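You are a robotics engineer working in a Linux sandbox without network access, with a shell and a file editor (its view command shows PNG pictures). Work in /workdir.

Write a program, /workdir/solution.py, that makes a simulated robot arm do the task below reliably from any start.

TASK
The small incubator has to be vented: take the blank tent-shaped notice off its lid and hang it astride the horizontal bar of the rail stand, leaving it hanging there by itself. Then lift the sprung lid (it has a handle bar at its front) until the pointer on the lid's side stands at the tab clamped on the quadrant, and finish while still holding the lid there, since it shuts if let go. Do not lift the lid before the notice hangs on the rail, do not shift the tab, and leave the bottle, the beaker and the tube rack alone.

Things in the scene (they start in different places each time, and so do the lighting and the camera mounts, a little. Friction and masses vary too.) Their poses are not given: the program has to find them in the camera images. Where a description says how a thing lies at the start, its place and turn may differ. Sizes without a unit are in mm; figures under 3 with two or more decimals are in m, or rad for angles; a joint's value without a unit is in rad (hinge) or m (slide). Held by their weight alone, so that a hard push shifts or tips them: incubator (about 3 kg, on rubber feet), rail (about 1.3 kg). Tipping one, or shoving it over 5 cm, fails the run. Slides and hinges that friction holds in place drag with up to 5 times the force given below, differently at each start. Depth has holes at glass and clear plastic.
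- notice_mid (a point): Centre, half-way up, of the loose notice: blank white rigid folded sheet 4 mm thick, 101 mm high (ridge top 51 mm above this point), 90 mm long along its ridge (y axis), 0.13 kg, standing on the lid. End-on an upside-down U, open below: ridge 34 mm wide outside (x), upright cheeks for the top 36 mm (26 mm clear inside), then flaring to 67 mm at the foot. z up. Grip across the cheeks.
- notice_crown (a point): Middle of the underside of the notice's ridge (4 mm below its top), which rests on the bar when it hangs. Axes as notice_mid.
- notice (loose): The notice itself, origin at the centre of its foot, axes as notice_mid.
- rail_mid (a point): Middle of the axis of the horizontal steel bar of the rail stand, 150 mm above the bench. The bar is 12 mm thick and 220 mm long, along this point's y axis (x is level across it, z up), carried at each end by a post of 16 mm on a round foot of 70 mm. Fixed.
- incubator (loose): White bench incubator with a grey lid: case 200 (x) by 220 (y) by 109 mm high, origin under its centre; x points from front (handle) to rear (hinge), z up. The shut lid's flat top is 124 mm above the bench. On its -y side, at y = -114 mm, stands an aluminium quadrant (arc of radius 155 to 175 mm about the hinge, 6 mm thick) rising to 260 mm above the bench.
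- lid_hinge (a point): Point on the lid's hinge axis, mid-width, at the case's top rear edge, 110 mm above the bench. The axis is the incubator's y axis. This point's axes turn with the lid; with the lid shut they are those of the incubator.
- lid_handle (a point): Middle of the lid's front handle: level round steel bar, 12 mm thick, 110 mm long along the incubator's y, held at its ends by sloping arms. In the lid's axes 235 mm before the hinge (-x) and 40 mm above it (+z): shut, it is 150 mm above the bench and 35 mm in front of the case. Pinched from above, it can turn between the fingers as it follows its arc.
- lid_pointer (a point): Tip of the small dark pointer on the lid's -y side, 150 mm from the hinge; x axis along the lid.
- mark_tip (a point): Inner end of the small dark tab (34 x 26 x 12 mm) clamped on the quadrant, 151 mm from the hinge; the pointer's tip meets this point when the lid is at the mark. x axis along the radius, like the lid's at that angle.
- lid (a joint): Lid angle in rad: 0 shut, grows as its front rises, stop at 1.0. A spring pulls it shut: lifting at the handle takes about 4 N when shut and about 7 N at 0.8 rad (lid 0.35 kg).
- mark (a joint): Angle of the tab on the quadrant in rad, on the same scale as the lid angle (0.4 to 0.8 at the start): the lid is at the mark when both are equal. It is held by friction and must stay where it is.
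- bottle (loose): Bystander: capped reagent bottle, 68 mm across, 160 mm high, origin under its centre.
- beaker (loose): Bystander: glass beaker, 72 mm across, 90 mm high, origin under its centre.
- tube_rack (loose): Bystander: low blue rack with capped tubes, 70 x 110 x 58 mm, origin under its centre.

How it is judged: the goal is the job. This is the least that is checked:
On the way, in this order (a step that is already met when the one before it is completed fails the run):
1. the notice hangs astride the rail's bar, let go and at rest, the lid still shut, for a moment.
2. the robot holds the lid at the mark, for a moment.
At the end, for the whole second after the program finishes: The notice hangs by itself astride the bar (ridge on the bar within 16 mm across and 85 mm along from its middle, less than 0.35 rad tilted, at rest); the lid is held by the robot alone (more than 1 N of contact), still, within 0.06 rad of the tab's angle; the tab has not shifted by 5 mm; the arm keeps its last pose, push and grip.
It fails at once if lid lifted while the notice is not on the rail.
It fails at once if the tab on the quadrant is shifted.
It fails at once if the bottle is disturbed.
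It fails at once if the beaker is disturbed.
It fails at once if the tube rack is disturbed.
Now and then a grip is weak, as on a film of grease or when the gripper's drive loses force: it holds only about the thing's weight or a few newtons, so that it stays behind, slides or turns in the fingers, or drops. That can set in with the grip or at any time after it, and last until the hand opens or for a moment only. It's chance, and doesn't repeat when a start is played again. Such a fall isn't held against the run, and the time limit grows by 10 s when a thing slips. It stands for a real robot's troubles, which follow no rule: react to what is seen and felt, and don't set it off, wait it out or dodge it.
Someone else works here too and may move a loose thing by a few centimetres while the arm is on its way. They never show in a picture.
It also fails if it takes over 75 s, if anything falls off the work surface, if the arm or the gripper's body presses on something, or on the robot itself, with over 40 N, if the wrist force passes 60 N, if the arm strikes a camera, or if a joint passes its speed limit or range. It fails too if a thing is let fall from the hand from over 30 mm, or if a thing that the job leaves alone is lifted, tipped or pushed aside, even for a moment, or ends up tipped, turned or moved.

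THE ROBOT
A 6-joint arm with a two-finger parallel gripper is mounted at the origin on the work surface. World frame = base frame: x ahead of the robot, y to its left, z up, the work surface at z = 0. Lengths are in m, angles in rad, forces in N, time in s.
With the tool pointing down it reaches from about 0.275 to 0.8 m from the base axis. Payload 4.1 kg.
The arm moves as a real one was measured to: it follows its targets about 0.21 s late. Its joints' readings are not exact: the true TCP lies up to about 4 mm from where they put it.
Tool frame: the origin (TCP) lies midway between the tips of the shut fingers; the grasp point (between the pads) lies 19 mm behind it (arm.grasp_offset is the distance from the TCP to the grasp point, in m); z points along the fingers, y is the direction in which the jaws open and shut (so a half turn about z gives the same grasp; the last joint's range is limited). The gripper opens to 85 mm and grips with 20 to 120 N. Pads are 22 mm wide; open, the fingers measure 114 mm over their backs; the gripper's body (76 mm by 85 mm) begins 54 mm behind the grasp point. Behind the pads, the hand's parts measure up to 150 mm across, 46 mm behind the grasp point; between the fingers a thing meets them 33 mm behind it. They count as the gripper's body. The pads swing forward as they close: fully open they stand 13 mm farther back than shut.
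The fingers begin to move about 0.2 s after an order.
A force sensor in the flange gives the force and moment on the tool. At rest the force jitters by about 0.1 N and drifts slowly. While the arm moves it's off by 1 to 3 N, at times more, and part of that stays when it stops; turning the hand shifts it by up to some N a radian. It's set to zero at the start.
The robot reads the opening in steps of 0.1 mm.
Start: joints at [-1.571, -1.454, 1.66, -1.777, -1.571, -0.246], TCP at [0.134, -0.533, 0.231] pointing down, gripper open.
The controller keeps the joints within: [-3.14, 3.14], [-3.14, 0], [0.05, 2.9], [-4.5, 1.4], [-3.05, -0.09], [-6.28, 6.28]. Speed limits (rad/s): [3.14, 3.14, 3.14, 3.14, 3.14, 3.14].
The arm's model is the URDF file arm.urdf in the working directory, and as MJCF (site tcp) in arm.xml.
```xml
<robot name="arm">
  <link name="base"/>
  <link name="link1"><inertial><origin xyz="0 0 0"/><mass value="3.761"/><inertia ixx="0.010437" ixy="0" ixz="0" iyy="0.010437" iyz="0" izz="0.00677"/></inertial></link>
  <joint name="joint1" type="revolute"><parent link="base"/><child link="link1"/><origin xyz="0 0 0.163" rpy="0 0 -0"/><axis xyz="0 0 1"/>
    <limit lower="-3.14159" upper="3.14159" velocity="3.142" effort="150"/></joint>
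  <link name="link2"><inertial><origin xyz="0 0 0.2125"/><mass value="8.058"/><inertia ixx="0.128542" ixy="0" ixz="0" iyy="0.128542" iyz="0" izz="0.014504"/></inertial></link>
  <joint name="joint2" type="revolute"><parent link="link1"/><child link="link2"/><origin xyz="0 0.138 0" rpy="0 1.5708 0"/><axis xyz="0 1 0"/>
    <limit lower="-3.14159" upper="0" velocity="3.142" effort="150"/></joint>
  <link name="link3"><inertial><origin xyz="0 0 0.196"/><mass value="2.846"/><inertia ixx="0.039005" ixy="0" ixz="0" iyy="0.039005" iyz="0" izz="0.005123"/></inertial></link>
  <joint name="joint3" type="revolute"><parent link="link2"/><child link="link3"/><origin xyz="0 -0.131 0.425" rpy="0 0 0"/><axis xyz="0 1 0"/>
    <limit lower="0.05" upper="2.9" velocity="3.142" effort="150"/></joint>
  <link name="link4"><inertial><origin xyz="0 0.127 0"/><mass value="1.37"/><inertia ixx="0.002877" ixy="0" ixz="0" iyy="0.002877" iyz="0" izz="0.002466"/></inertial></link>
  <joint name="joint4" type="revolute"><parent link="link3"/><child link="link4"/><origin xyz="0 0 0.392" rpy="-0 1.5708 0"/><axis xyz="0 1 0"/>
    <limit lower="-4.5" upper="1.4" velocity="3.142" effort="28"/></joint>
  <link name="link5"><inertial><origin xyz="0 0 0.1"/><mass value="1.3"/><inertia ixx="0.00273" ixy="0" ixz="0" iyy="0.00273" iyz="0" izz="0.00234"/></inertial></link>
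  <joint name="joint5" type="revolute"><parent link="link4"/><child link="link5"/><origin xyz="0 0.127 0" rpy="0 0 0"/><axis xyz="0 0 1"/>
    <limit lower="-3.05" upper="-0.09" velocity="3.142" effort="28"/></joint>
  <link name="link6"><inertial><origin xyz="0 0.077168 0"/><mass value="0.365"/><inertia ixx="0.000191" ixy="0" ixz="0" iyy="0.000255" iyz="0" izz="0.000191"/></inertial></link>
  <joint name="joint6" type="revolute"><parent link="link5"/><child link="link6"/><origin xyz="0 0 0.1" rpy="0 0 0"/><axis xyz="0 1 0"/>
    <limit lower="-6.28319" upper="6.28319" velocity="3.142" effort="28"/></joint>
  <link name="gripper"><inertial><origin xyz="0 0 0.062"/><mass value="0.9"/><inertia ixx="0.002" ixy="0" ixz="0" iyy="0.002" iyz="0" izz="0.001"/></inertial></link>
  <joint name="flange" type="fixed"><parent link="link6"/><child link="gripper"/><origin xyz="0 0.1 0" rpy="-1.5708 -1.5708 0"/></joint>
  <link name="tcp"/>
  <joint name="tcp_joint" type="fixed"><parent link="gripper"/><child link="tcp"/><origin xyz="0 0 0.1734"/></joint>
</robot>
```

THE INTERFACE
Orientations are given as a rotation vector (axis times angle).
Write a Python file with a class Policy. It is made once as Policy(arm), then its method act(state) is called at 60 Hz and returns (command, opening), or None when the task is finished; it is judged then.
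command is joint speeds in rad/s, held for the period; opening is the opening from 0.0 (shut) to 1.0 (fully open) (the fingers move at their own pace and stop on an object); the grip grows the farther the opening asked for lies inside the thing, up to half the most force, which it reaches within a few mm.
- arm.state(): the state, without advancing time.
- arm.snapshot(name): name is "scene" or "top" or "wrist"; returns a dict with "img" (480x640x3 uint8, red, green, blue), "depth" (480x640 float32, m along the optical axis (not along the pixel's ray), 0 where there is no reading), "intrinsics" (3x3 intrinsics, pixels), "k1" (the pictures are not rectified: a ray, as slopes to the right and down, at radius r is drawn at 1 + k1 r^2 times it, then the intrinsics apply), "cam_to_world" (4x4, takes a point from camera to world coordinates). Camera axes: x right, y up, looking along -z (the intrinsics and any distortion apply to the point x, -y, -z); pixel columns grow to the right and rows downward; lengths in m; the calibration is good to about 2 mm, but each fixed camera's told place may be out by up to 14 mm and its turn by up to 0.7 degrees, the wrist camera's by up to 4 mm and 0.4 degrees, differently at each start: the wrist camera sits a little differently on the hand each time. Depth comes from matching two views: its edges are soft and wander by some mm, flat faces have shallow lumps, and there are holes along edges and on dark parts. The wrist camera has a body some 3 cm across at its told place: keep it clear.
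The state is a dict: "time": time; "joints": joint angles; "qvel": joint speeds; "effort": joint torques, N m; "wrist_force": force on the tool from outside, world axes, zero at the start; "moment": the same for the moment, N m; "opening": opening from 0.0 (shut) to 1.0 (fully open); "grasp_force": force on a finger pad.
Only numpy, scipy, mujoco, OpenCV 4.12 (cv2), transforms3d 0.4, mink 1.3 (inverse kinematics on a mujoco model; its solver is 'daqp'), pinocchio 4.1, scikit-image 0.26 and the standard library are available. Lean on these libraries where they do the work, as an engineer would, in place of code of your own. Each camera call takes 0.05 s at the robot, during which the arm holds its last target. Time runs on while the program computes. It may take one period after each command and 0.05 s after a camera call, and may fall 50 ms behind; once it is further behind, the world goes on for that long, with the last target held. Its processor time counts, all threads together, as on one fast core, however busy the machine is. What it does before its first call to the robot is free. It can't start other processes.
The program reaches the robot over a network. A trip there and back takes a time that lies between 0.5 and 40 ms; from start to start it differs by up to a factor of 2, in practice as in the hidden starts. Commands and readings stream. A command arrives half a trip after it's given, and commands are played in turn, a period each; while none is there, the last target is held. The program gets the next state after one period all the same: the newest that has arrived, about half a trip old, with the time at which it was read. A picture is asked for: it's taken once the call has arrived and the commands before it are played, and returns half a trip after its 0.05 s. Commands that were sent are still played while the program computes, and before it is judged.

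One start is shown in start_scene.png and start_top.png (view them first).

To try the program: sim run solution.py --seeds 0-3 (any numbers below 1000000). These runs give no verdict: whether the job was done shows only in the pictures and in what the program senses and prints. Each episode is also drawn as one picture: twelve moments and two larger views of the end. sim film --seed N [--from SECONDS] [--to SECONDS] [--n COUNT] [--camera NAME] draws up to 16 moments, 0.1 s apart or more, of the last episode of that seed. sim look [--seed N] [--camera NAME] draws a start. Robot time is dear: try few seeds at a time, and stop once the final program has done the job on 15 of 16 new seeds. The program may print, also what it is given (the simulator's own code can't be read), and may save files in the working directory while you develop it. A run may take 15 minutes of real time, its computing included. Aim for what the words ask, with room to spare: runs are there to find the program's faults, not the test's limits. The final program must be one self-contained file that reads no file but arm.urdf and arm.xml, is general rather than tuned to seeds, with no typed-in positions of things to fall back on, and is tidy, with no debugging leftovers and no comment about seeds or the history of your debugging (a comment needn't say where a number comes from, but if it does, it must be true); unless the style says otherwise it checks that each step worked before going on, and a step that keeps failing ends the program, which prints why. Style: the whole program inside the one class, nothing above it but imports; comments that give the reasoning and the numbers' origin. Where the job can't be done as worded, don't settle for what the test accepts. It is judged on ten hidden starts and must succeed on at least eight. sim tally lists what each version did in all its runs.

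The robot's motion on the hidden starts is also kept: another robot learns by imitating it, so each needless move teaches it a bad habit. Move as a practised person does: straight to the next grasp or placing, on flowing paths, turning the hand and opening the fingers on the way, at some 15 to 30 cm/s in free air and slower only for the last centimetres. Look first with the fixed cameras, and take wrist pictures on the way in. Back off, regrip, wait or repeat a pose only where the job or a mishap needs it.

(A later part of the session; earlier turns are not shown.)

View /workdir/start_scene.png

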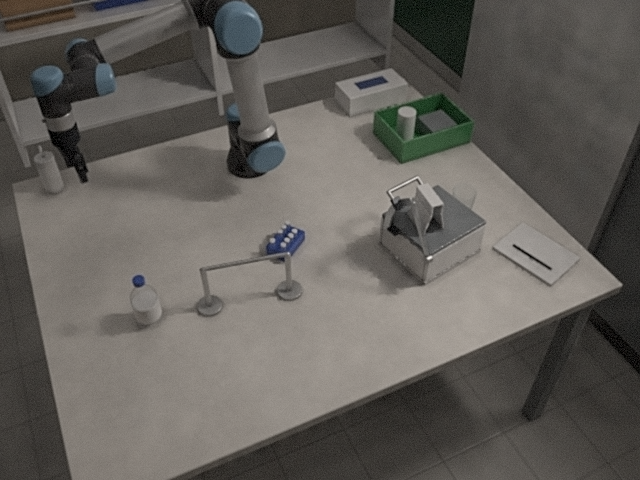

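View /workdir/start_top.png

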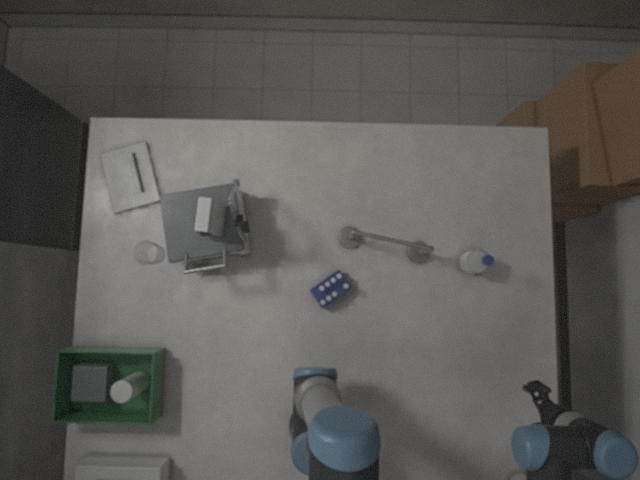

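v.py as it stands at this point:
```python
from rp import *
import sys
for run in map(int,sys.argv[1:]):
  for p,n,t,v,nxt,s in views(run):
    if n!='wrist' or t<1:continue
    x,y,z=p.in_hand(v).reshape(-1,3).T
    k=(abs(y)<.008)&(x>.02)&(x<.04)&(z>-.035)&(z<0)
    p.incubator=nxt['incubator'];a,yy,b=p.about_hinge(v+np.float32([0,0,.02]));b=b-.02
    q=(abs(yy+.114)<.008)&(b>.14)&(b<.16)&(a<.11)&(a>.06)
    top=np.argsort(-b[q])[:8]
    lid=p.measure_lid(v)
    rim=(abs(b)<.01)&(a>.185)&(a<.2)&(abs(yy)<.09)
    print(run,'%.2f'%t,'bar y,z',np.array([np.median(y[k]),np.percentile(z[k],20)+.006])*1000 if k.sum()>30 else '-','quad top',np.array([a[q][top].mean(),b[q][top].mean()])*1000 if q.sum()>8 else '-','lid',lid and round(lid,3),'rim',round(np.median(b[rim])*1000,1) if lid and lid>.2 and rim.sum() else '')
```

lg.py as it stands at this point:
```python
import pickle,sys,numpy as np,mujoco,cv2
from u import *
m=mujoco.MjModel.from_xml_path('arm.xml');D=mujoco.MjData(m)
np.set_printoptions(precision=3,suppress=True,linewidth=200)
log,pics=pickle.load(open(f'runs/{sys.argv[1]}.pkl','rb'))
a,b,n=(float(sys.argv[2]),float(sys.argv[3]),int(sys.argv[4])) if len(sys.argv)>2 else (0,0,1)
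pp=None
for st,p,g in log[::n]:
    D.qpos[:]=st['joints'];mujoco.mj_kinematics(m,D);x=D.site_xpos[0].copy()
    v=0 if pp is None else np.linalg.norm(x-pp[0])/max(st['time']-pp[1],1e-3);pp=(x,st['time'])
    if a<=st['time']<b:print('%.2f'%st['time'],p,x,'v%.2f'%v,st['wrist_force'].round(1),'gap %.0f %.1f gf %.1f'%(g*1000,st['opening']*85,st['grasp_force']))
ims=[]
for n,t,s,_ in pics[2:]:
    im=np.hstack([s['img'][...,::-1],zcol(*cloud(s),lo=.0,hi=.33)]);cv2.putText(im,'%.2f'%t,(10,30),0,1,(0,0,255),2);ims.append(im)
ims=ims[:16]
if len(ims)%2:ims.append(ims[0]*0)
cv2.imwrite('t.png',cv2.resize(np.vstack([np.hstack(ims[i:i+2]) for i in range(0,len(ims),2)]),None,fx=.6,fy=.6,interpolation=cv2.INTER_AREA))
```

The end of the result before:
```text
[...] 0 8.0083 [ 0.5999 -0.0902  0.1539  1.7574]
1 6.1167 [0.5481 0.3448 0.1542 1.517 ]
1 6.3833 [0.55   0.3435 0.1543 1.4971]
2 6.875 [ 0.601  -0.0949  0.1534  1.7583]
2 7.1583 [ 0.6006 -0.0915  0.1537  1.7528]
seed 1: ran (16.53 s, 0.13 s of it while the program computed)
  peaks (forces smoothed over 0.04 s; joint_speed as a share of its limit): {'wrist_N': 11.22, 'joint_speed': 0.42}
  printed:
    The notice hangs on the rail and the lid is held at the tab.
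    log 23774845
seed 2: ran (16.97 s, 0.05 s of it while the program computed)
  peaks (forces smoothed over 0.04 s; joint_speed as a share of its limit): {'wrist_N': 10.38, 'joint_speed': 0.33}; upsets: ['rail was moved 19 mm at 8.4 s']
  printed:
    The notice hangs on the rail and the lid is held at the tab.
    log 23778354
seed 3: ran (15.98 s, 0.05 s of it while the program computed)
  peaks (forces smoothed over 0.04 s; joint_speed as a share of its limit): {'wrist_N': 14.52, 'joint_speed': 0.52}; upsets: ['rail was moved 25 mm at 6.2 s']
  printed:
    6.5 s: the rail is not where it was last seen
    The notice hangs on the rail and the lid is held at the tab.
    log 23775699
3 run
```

```bash
cd /workdir; for r in 23774845 23778354 23775699; do cat notes/$r.txt; python v.py $r | tail -4; done; python lg.py 23774845 11.5 16 6;  python lg.py 23778354 7.5 10.5 6; python lg.py 23775699 5.5 9.5 6
```

View /workdir/t.png

```text
   [0.05] find_incubator -> [ 0.4782 -0.1818  0.      0.2166]  (6 ms)
   [0.05] find_rail -> [0.5416 0.3589 0.156  1.4972]  (0 ms)
   [0.05] find_notice -> [ 0.4704 -0.1838  0.2238  3.0526]  (4 ms)
   [0.05] measure_tab -> 0.8177  (0 ms)
   [0.16] calibrate_wrist -> None [0.     0.0024 0.    ] (14 ms)
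   [2.26] measure_tab -> 0.802  (0 ms)
   [2.26] track_incubator -> True [ 0.486  -0.1974 -0.0019  0.2396] (4 ms)
   [2.26] find_notice -> [ 0.473  -0.1971  0.2235  3.0272]  (4 ms)
   [2.55] measure_tab -> 0.8023  (4 ms)
   [2.55] track_incubator -> True [ 0.487  -0.198  -0.0019  0.2316] (6 ms)
   [2.55] find_notice -> [ 0.4728 -0.1969  0.2235  2.9861]  (0 ms)
   [6.17] measure_hold -> 0.0309  (0 ms)
   [6.17] track_rail -> True [0.5481 0.3448 0.1542 1.517 ] (0 ms)
   [6.43] measure_hold -> 0.0308  (1 ms)
   [6.43] track_rail -> True [0.55   0.3435 0.1543 1.4971] (0 ms)
   [7.72] find_notice -> [0.5506 0.3433 0.1587 1.5559]  (4 ms)
   [10.45] measure_tab -> None  (4 ms)
   [10.45] track_incubator -> True [ 0.4866 -0.1969 -0.0021  0.2369] (8 ms)
   [10.92] measure_tab -> None  (0 ms)
   [10.92] track_incubator -> True [ 0.4859 -0.1965 -0.002   0.2317] (7 ms)
   [14.01] measure_lid -> 0.7946  (2 ms)
   [14.01] measure_tab -> 0.8154  (0 ms)
   [14.71] measure_lid -> 0.8174  (0 ms)
   [14.71] measure_tab -> 0.8172  (2 ms)
   [15.16] measure_lid -> 0.8185  (0 ms)
   [15.16] measure_tab -> 0.8169  (2 ms)
23774845 10.87 bar y,z - quad top - lid -0.001 rim 
23774845 13.95 bar y,z [ -0.1071 -14.7969] quad top [ 90.591  150.4781] lid 0.795 rim -0.6
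23774845 14.66 bar y,z [ -0.1028 -14.6263] quad top [ 90.8683 150.4526] lid 0.817 rim -0.7
23774845 15.11 bar y,z [ -0.1    -14.6127] quad top [ 91.0847 151.2226] lid 0.819 rim -0.7
   [0.05] find_incubator -> [ 0.5296  0.298   0.     -0.2104]  (8 ms)
   [0.05] find_rail -> [ 0.5806 -0.1988  0.156   1.2213]  (0 ms)
   [0.05] find_notice -> [0.57   0.3042 0.2255 0.9748]  (4 ms)
   [0.05] measure_tab -> 0.7441  (0 ms)
   [0.15] calibrate_wrist -> None [ 0.     -0.0007  0.    ] (13 ms)
   [3.90] measure_tab -> 0.7243  (4 ms)
   [3.90] track_incubator -> True [ 0.5197  0.3002 -0.0032 -0.1901] (8 ms)
   [3.90] find_notice -> [0.5539 0.3029 0.2221 0.8856]  (4 ms)
   [4.14] measure_tab -> None  (0 ms)
   [4.14] track_incubator -> True [ 0.5197  0.2985 -0.003  -0.1921] (4 ms)
   [4.14] find_notice -> [0.5543 0.3033 0.2223 0.8936]  (7 ms)
   [7.64] measure_hold -> 0.031  (0 ms)
   [7.64] track_rail -> True [ 0.5673 -0.194   0.152   1.2115] (0 ms)
   [7.91] measure_hold -> 0.031  (0 ms)
   [7.91] track_rail -> True [ 0.568  -0.1926  0.1524  1.2144] (0 ms)
   [9.19] find_notice -> [ 0.5743 -0.1958  0.1585  1.2088]  (4 ms)
   [11.76] measure_tab -> 0.7311  (0 ms)
   [11.76] track_incubator -> True [ 0.5175  0.2999 -0.0042 -0.1915] (6 ms)
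   [12.21] measure_tab -> None  (4 ms)
   [12.21] track_incubator -> True [ 0.517   0.2985 -0.004  -0.2008] (7 ms)
   [15.22] measure_lid -> 0.7269  (1 ms)
   [15.22] measure_tab -> 0.7412  (0 ms)
   [15.67] measure_lid -> 0.7294  (0 ms)
   [15.67] measure_tab -> 0.7406  (0 ms)
23778354 11.71 bar y,z - quad top [ 92.6808 151.0342] lid 0.002 rim 
23778354 12.16 bar y,z - quad top - lid 0.002 rim 
23778354 15.16 bar y,z [ -0.0841 -16.2681] quad top [ 91.2337 152.054 ] lid 0.727 rim -0.2
23778354 15.62 bar y,z [ -0.0786 -16.1902] quad top [ 90.5569 152.3764] lid 0.729 rim -0.3
   [0.05] find_incubator -> [ 0.5982 -0.1355  0.      0.0358]  (4 ms)
   [0.05] find_rail -> [0.6158 0.2332 0.156  1.2947]  (0 ms)
   [0.05] find_notice -> [ 0.6097 -0.1024  0.2251  2.8573]  (4 ms)
   [0.05] measure_tab -> 0.5544  (0 ms)
   [0.15] calibrate_wrist -> None [ 0.     -0.0004  0.    ] (12 ms)
   [2.82] measure_tab -> 0.5392  (2 ms)
   [2.82] track_incubator -> True [ 0.5982 -0.1241 -0.001   0.053 ] (6 ms)
   [2.82] find_notice -> [ 0.6008 -0.0905  0.2246  2.6857]  (1 ms)
   [3.44] measure_tab -> 0.5501  (0 ms)
   [3.44] track_incubator -> True [ 0.595  -0.1246 -0.0009  0.051 ] (6 ms)
   [3.44] find_notice -> [ 0.6018 -0.0916  0.2247  2.6844]  (4 ms)
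   [6.21] measure_hold -> 0.0308  (0 ms)
   [6.21] track_rail -> False [0.6158 0.2332 0.156  1.2947] (0 ms)
   [6.51] measure_hold -> 0.0308  (0 ms)
   [6.51] track_rail -> True [0.6035 0.265  0.155  1.2771] (0 ms)
   [7.24] measure_hold -> 0.0308  (0 ms)
   [7.24] track_rail -> True [0.6009 0.2638 0.1552 1.2993] (0 ms)
   [7.67] measure_hold -> 0.0308  (0 ms)
   [7.67] track_rail -> True [0.6012 0.2648 0.1551 1.2963] (2 ms)
   [8.96] find_notice -> [0.6006 0.265  0.1596 1.2985]  (7 ms)
   [11.04] measure_tab -> None  (4 ms)
   [11.04] track_incubator -> True [ 0.5968 -0.125  -0.0011  0.0383] (11 ms)
   [11.52] measure_tab -> None  (0 ms)
   [11.52] track_incubator -> True [ 0.5957 -0.1241 -0.0011  0.0461] (6 ms)
   [14.23] measure_lid -> 0.5452  (1 ms)
   [14.23] measure_tab -> 0.5531  (0 ms)
   [14.68] measure_lid -> 0.5481  (0 ms)
   [14.68] measure_tab -> 0.5536  (0 ms)
23775699 10.99 bar y,z - quad top - lid -0.0 rim 
23775699 11.46 bar y,z - quad top - lid -0.0 rim 
23775699 14.18 bar y,z [ -0.3488 -16.5334] quad top [ 77.9009 143.7991] lid 0.545 rim -0.8
23775699 14.63 bar y,z [ -0.3844 -16.5322] quad top [ 79.8993 143.7198] lid 0.548 rim -0.8
11.52 [ 0.355 -0.227  0.129 -1.339] [ 0.355 -0.228  0.134] v0.06 [ 0.3 -0.5 -0.2] gap 40 40.0 gf 0.0
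11.62 [ 0.355 -0.227  0.129 -1.339] [ 0.355 -0.228  0.131] v0.03 [-0.7  0.1 -0.3] gap 9 40.0 gf 0.0
11.72 [ 0.355 -0.227  0.129 -1.339] [ 0.355 -0.227  0.13 ] v0.01 [ 0.  -0.5  0.1] gap 9 40.0 gf 0.0
11.82 [ 0.355 -0.227  0.129 -1.339] [ 0.355 -0.227  0.129] v0.01 [ 0.  -0.1 -0.1] gap 9 29.3 gf 0.0
11.92 [ 0.355 -0.227  0.129 -1.339] [ 0.355 -0.227  0.129] v0.00 [-0.4  0.   0. ] gap 9 14.3 gf 0.0
12.02 [ 0.354 -0.227  0.129 -1.339] [ 0.354 -0.228  0.129] v0.00 [-4.   0.1  2.8] gap 9 10.1 gf 52.3
12.12 [ 0.354 -0.227  0.132 -1.339] [ 0.354 -0.228  0.129] v0.00 [-2.6 -0.2  1.6] gap 9 10.1 gf 52.2
12.22 [ 0.356 -0.227  0.138 -1.339] [ 0.354 -0.227  0.13 ] v0.01 [ 1.4 -1.8 -4. ] gap 9 10.1 gf 51.9
12.32 [ 0.358 -0.227  0.148 -1.339] [ 0.355 -0.227  0.133] v0.03 [ 2.8 -2.4 -5.5] gap 9 10.1 gf 51.8
12.42 [ 0.362 -0.226  0.162 -1.339] [ 0.356 -0.227  0.139] v0.06 [ 1.6 -2.7 -5.1] gap 9 10.1 gf 51.8
12.52 [ 0.367 -0.225  0.178 -1.339] [ 0.358 -0.227  0.148] v0.10 [-1.9 -1.2 -4.8] gap 9 10.1 gf 51.7
12.62 [ 0.373 -0.223  0.193 -1.339] [ 0.362 -0.226  0.16 ] v0.13 [-4.9 -0.5 -4.8] gap 9 10.1 gf 51.5
12.72 [ 0.38  -0.222  0.208 -1.339] [ 0.366 -0.225  0.174] v0.15 [-8.5 -1.4 -3.5] gap 9 10.1 gf 51.3
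12.82 [ 0.388 -0.22   0.222 -1.339] [ 0.372 -0.224  0.189] v0.16 [-5.4 -0.4 -4.9] gap 9 10.1 gf 51.1
12.92 [ 0.397 -0.218  0.235 -1.339] [ 0.379 -0.222  0.204] v0.16 [-2.9 -1.  -4.9] gap 9 10.1 gf 50.6
13.02 [ 0.406 -0.216  0.248 -1.339] [ 0.387 -0.22   0.218] v0.16 [-0.2 -3.4 -9.1] gap 9 10.1 gf 50.2
13.12 [ 0.417 -0.213  0.26  -1.339] [ 0.395 -0.219  0.231] v0.16 [ 0.1 -2.5 -8.6] gap 9 10.1 gf 49.9
13.22 [ 0.428 -0.211  0.271 -1.339] [ 0.405 -0.216  0.244] v0.16 [ 2.1 -4.3 -9. ] gap 9 10.1 gf 49.5
13.32 [ 0.439 -0.208  0.28  -1.339] [ 0.415 -0.214  0.256] v0.16 [  0.   -2.5 -10.4] gap 9 10.1 gf 49.3
13.42 [ 0.446 -0.207  0.286 -1.339] [ 0.426 -0.212  0.267] v0.15 [-4.9 -4.  -6.9] gap 9 10.1 gf 49.2
13.52 [ 0.451 -0.206  0.289 -1.339] [ 0.435 -0.21   0.276] v0.13 [-4.  -3.4 -7.4] gap 9 10.1 gf 48.9
13.62 [ 0.452 -0.206  0.29  -1.339] [ 0.442 -0.208  0.283] v0.10 [-3.8 -4.  -8.3] gap 9 10.1 gf 48.7
13.72 [ 0.452 -0.206  0.29  -1.339] [ 0.447 -0.207  0.286] v0.06 [-5.2 -3.9 -6.9] gap 9 10.1 gf 48.7
13.82 [ 0.452 -0.206  0.29  -1.339] [ 0.45  -0.206  0.288] v0.03 [-3.8 -3.4 -8. ] gap 9 10.1 gf 48.6
13.92 [ 0.452 -0.206  0.29  -1.339] [ 0.451 -0.206  0.289] v0.01 [-5.5 -2.  -6.8] gap 9 10.1 gf 48.7
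14.07 [ 0.452 -0.206  0.29  -1.339] [ 0.451 -0.206  0.289] v0.00 [-6.1 -1.1 -6. ] gap 9 10.1 gf 48.8
14.18 [ 0.454 -0.206  0.292 -1.339] [ 0.451 -0.206  0.29 ] v0.00 [-6.3 -1.1 -5.8] gap 9 10.1 gf 48.8
14.28 [ 0.456 -0.205  0.293 -1.339] [ 0.452 -0.206  0.29 ] v0.01 [-6.4 -1.  -6.5] gap 9 10.1 gf 48.7
14.38 [ 0.456 -0.205  0.293 -1.339] [ 0.453 -0.206  0.291] v0.01 [-6.1 -1.4 -7.1] gap 9 10.1 gf 48.6
14.47 [ 0.456 -0.205  0.293 -1.339] [ 0.454 -0.205  0.292] v0.01 [-5.7 -1.3 -8.3] gap 9 10.1 gf 48.6
14.57 [ 0.456 -0.205  0.293 -1.339] [ 0.455 -0.205  0.292] v0.01 [-6.8 -1.  -4.8] gap 9 10.1 gf 48.6
14.72 [ 0.456 -0.205  0.293 -1.339] [ 0.455 -0.205  0.292] v0.00 [-5.9 -1.9 -6. ] gap 9 10.1 gf 48.6
14.82 [ 0.456 -0.205  0.293 -1.339] [ 0.455 -0.205  0.293] v0.00 [-5.6 -2.4 -5.9] gap 9 10.1 gf 48.6
14.93 [ 0.456 -0.205  0.293 -1.339] [ 0.455 -0.205  0.293] v0.00 [-5.6 -2.3 -6.1] gap 9 10.1 gf 48.5
15.03 [ 0.456 -0.205  0.293 -1.339] [ 0.455 -0.205  0.293] v0.00 [-5.5 -2.3 -6.4] gap 9 10.1 gf 48.5
7.56 [ 0.58  -0.18   0.297 -1.933] [ 0.578 -0.127  0.337] v0.31 [ 0.6 -1.2  0.1] gap 22 33.1 gf 61.8
7.71 [ 0.58  -0.192  0.277 -1.925] [ 0.58  -0.161  0.311] v0.29 [-1.2 -2.3 -2.4] gap 22 33.1 gf 61.8
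7.81 [ 0.575 -0.196  0.255 -1.925] [ 0.58  -0.177  0.296] v0.21 [-2.  -2.3  0.1] gap 22 33.1 gf 61.8
7.96 [ 0.569 -0.195  0.234 -1.929] [ 0.577 -0.19   0.269] v0.20 [-1.5 -1.7 -1.5] gap 22 33.1 gf 61.8
8.06 [ 0.568 -0.194  0.213 -1.929] [ 0.574 -0.193  0.254] v0.16 [-1.3 -1.2  0.7] gap 22 33.1 gf 61.8
8.16 [ 0.568 -0.193  0.193 -1.928] [ 0.571 -0.194  0.236] v0.18 [-0.9 -1.7 -0.2] gap 22 33.1 gf 61.8
8.26 [ 0.568 -0.193  0.174 -1.927] [ 0.57  -0.194  0.217] v0.19 [-0.8 -0.7 -1.6] gap 22 33.1 gf 61.8
8.36 [ 0.568 -0.193  0.155 -1.927] [ 0.569 -0.193  0.197] v0.20 [-1.7 -1.  -1.1] gap 22 33.1 gf 61.8
8.46 [ 0.568 -0.193  0.14  -1.927] [ 0.569 -0.193  0.178] v0.19 [ 3.2 -2.6  0.5] gap 22 33.1 gf 61.9
8.56 [ 0.568 -0.193  0.131 -1.927] [ 0.569 -0.193  0.16 ] v0.18 [ 2.4 -2.2 -0.5] gap 22 33.1 gf 61.9
8.66 [ 0.568 -0.193  0.127 -1.927] [ 0.568 -0.193  0.146] v0.14 [ 2.5 -1.8 -1.4] gap 22 33.1 gf 61.8
8.76 [ 0.568 -0.193  0.126 -1.927] [ 0.568 -0.193  0.136] v0.10 [ 2.3 -1.9 -1.5] gap 22 33.1 gf 61.8
8.86 [ 0.568 -0.193  0.126 -1.927] [ 0.568 -0.193  0.131] v0.05 [ 1.4 -2.2 -0.5] gap 60 33.1 gf 61.8
8.96 [ 0.568 -0.193  0.126 -1.927] [ 0.568 -0.193  0.128] v0.02 [ 1.4 -1.9 -0.7] gap 60 33.1 gf 61.7
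9.06 [ 0.568 -0.193  0.126 -1.927] [ 0.568 -0.193  0.128] v0.01 [-0.3 -0.8  1. ] gap 60 34.4 gf 0.0
9.21 [ 0.568 -0.193  0.126 -1.927] [ 0.568 -0.193  0.127] v0.01 [-0.9 -1.2 -0. ] gap 60 56.0 gf 0.0
9.31 [ 0.568 -0.193  0.128 -1.927] [ 0.568 -0.193  0.127] v0.00 [-1.  -0.9  0.2] gap 60 60.0 gf 0.0
9.41 [ 0.568 -0.193  0.135 -1.927] [ 0.568 -0.193  0.127] v0.00 [-1.1 -0.9 -0. ] gap 60 60.0 gf 0.0
9.51 [ 0.568 -0.193  0.15  -1.927] [ 0.568 -0.193  0.13 ] v0.03 [-1.1 -1.9 -1. ] gap 60 60.0 gf 0.0
9.61 [ 0.567 -0.191  0.172 -1.927] [ 0.568 -0.193  0.137] v0.07 [-0.7 -1.8 -1.3] gap 60 60.0 gf 0.0
9.71 [ 0.565 -0.184  0.199 -1.924] [ 0.568 -0.192  0.151] v0.14 [ 0.7 -2.8 -1.2] gap 60 60.0 gf 0.0
9.81 [ 0.56  -0.169  0.227 -1.92 ] [ 0.567 -0.189  0.171] v0.20 [-0.2 -2.6 -2.3] gap 60 60.0 gf 0.0
9.91 [ 0.553 -0.148  0.253 -1.913] [ 0.565 -0.182  0.195] v0.25 [-0.4 -3.2 -0.2] gap 60 60.0 gf 0.0
10.01 [ 0.544 -0.123  0.275 -1.905] [ 0.561 -0.169  0.221] v0.30 [-1.8 -0.9  1.6] gap 60 60.0 gf 0.0
10.11 [ 0.534 -0.096  0.289 -1.897] [ 0.554 -0.15   0.247] v0.32 [-0.2 -2.8  0.1] gap 60 60.0 gf 0.0
10.21 [ 0.525 -0.07   0.296 -1.888] [ 0.546 -0.126  0.268] v0.32 [-1.2 -2.2  0.6] gap 60 60.0 gf 0.0
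10.31 [ 0.516 -0.044  0.298 -1.88 ] [ 0.537 -0.101  0.282] v0.31 [ 0.1 -2.1 -0.1] gap 60 60.0 gf 0.0
10.41 [ 0.507 -0.017  0.298 -1.871] [ 0.528 -0.075  0.291] v0.29 [-1.1 -1.8  0.5] gap 60 60.0 gf 0.0
5.56 [ 0.609  0.066  0.287 -1.132] [0.607 0.005 0.285] v0.27 [ 1.1 -0.8 -3. ] gap 22 33.0 gf 61.4
5.66 [ 0.61   0.094  0.287 -1.251] [0.608 0.032 0.286] v0.27 [-0.9 -0.3 -0.9] gap 22 33.0 gf 61.4
5.76 [ 0.611  0.122  0.287 -1.371] [0.609 0.06  0.287] v0.28 [-0.1  0.1 -0.6] gap 22 33.0 gf 61.3
5.86 [ 0.612  0.15   0.287 -1.491] [0.61  0.088 0.287] v0.28 [-0.5 -0.4 -2. ] gap 22 33.0 gf 61.3
5.96 [ 0.613  0.178  0.287 -1.609] [0.612 0.116 0.287] v0.28 [ 0.5 -0.2 -1.6] gap 22 33.0 gf 61.3
6.06 [ 0.614  0.202  0.286 -1.713] [0.613 0.144 0.287] v0.28 [-1.3 -2.1 -1. ] gap 22 33.0 gf 61.3
6.16 [ 0.615  0.22   0.281 -1.789] [0.614 0.17  0.287] v0.27 [-0.2 -2.1 -2. ] gap 22 33.0 gf 61.3
6.31 [ 0.616  0.229  0.271 -1.831] [0.615 0.202 0.284] v0.21 [-0.9  0.9 -2. ] gap 22 33.0 gf 61.3
6.41 [ 0.616  0.233  0.255 -1.846] [0.615 0.215 0.279] v0.14 [ 1.9  0.9 -1.9] gap 22 33.0 gf 61.3
6.56 [ 0.616  0.233  0.239 -1.848] [0.616 0.227 0.264] v0.13 [ 0.3 -0.2 -2.1] gap 22 33.0 gf 61.3
6.66 [ 0.616  0.233  0.242 -1.848] [0.616 0.231 0.253] v0.11 [ 0.4  0.9 -2.5] gap 22 33.0 gf 61.3
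6.76 [ 0.615  0.235  0.254 -1.849] [0.616 0.232 0.245] v0.08 [ 1.  -0.  -3.1] gap 22 33.0 gf 61.3
6.86 [ 0.612  0.242  0.266 -1.853] [0.615 0.233 0.247] v0.02 [ 0.4 -0.6 -3.5] gap 22 33.0 gf 61.3
6.96 [ 0.608  0.254  0.272 -1.859] [0.615 0.236 0.254] v0.08 [ 0.8 -0.8 -2.2] gap 22 33.0 gf 61.3
7.06 [ 0.604  0.263  0.272 -1.863] [0.612 0.243 0.263] v0.11 [ 1.3 -1.5 -1.3] gap 22 33.0 gf 61.3
7.16 [ 0.604  0.265  0.272 -1.864] [0.609 0.252 0.268] v0.11 [ 0.4 -1.1 -2. ] gap 22 33.0 gf 61.3
7.31 [ 0.604  0.265  0.272 -1.864] [0.605 0.261 0.271] v0.07 [ 0.  -1.4 -2.6] gap 22 33.0 gf 61.3
7.41 [ 0.603  0.265  0.269 -1.864] [0.604 0.263 0.271] v0.03 [ 0.5 -0.7 -2.4] gap 22 33.0 gf 61.3
7.51 [ 0.603  0.265  0.261 -1.863] [0.604 0.264 0.271] v0.01 [ 0.7 -1.2 -2.2] gap 22 33.0 gf 61.3
7.61 [ 0.603  0.265  0.248 -1.861] [0.604 0.265 0.267] v0.03 [ 0.2 -0.9 -1. ] gap 22 33.0 gf 61.3
7.76 [ 0.603  0.265  0.23  -1.858] [0.603 0.265 0.256] v0.08 [-0.2 -1.1 -1.5] gap 22 33.0 gf 61.3
7.86 [ 0.603  0.265  0.21  -1.856] [0.603 0.265 0.246] v0.10 [-0.3 -1.9 -0.7] gap 22 33.0 gf 61.3
7.96 [ 0.602  0.265  0.19  -1.854] [0.603 0.265 0.231] v0.15 [-0.1 -1.  -0.6] gap 22 33.0 gf 61.3
8.06 [ 0.602  0.265  0.171 -1.852] [0.603 0.265 0.213] v0.18 [ 1.  -1.3 -1.6] gap 22 33.0 gf 61.3
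8.16 [ 0.602  0.265  0.153 -1.849] [0.603 0.265 0.194] v0.19 [-0.2 -1.4 -1.9] gap 22 33.0 gf 61.3
8.26 [ 0.601  0.265  0.14  -1.847] [0.602 0.265 0.175] v0.19 [-1.5  0.3 -1.6] gap 22 33.0 gf 61.3
8.36 [ 0.601  0.265  0.132 -1.846] [0.602 0.265 0.158] v0.17 [ 1.  -0.9 -1.9] gap 22 33.0 gf 61.3
8.46 [ 0.601  0.265  0.13  -1.845] [0.602 0.265 0.145] v0.13 [ 0.4 -0.8 -2. ] gap 22 33.0 gf 61.3
8.56 [ 0.601  0.265  0.129 -1.845] [0.601 0.265 0.137] v0.08 [ 1.3 -0.8 -2.8] gap 22 33.0 gf 61.3
8.66 [ 0.601  0.265  0.129 -1.845] [0.601 0.265 0.132] v0.04 [ 0.4 -0.3 -2. ] gap 60 33.0 gf 61.3
8.76 [ 0.601  0.265  0.129 -1.845] [0.601 0.265 0.13 ] v0.02 [ 0.3 -0.5 -1.9] gap 60 33.0 gf 61.3
8.86 [ 0.601  0.265  0.129 -1.845] [0.601 0.265 0.13 ] v0.01 [ 0.5 -1.  -0.2] gap 60 38.8 gf 0.0
9.01 [ 0.601  0.265  0.13  -1.845] [0.601 0.265 0.129] v0.00 [ 0.3 -0.7 -0.2] gap 60 59.4 gf 0.0
9.11 [ 0.601  0.265  0.133 -1.845] [0.601 0.265 0.129] v0.00 [ 0.3 -0.2 -0.3] gap 60 60.0 gf 0.0
9.21 [ 0.601  0.265  0.142 -1.845] [0.601 0.265 0.13 ] v0.01 [ 0.2 -0.9 -0.2] gap 60 60.0 gf 0.0
9.31 [ 0.601  0.264  0.16  -1.845] [0.601 0.265 0.134] v0.04 [-0.3 -1.5 -0.7] gap 60 60.0 gf 0.0
9.41 [ 0.6    0.26   0.184 -1.842] [0.601 0.265 0.144] v0.10 [-0.2 -0.8 -1. ] gap 60 60.0 gf 0.0
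```

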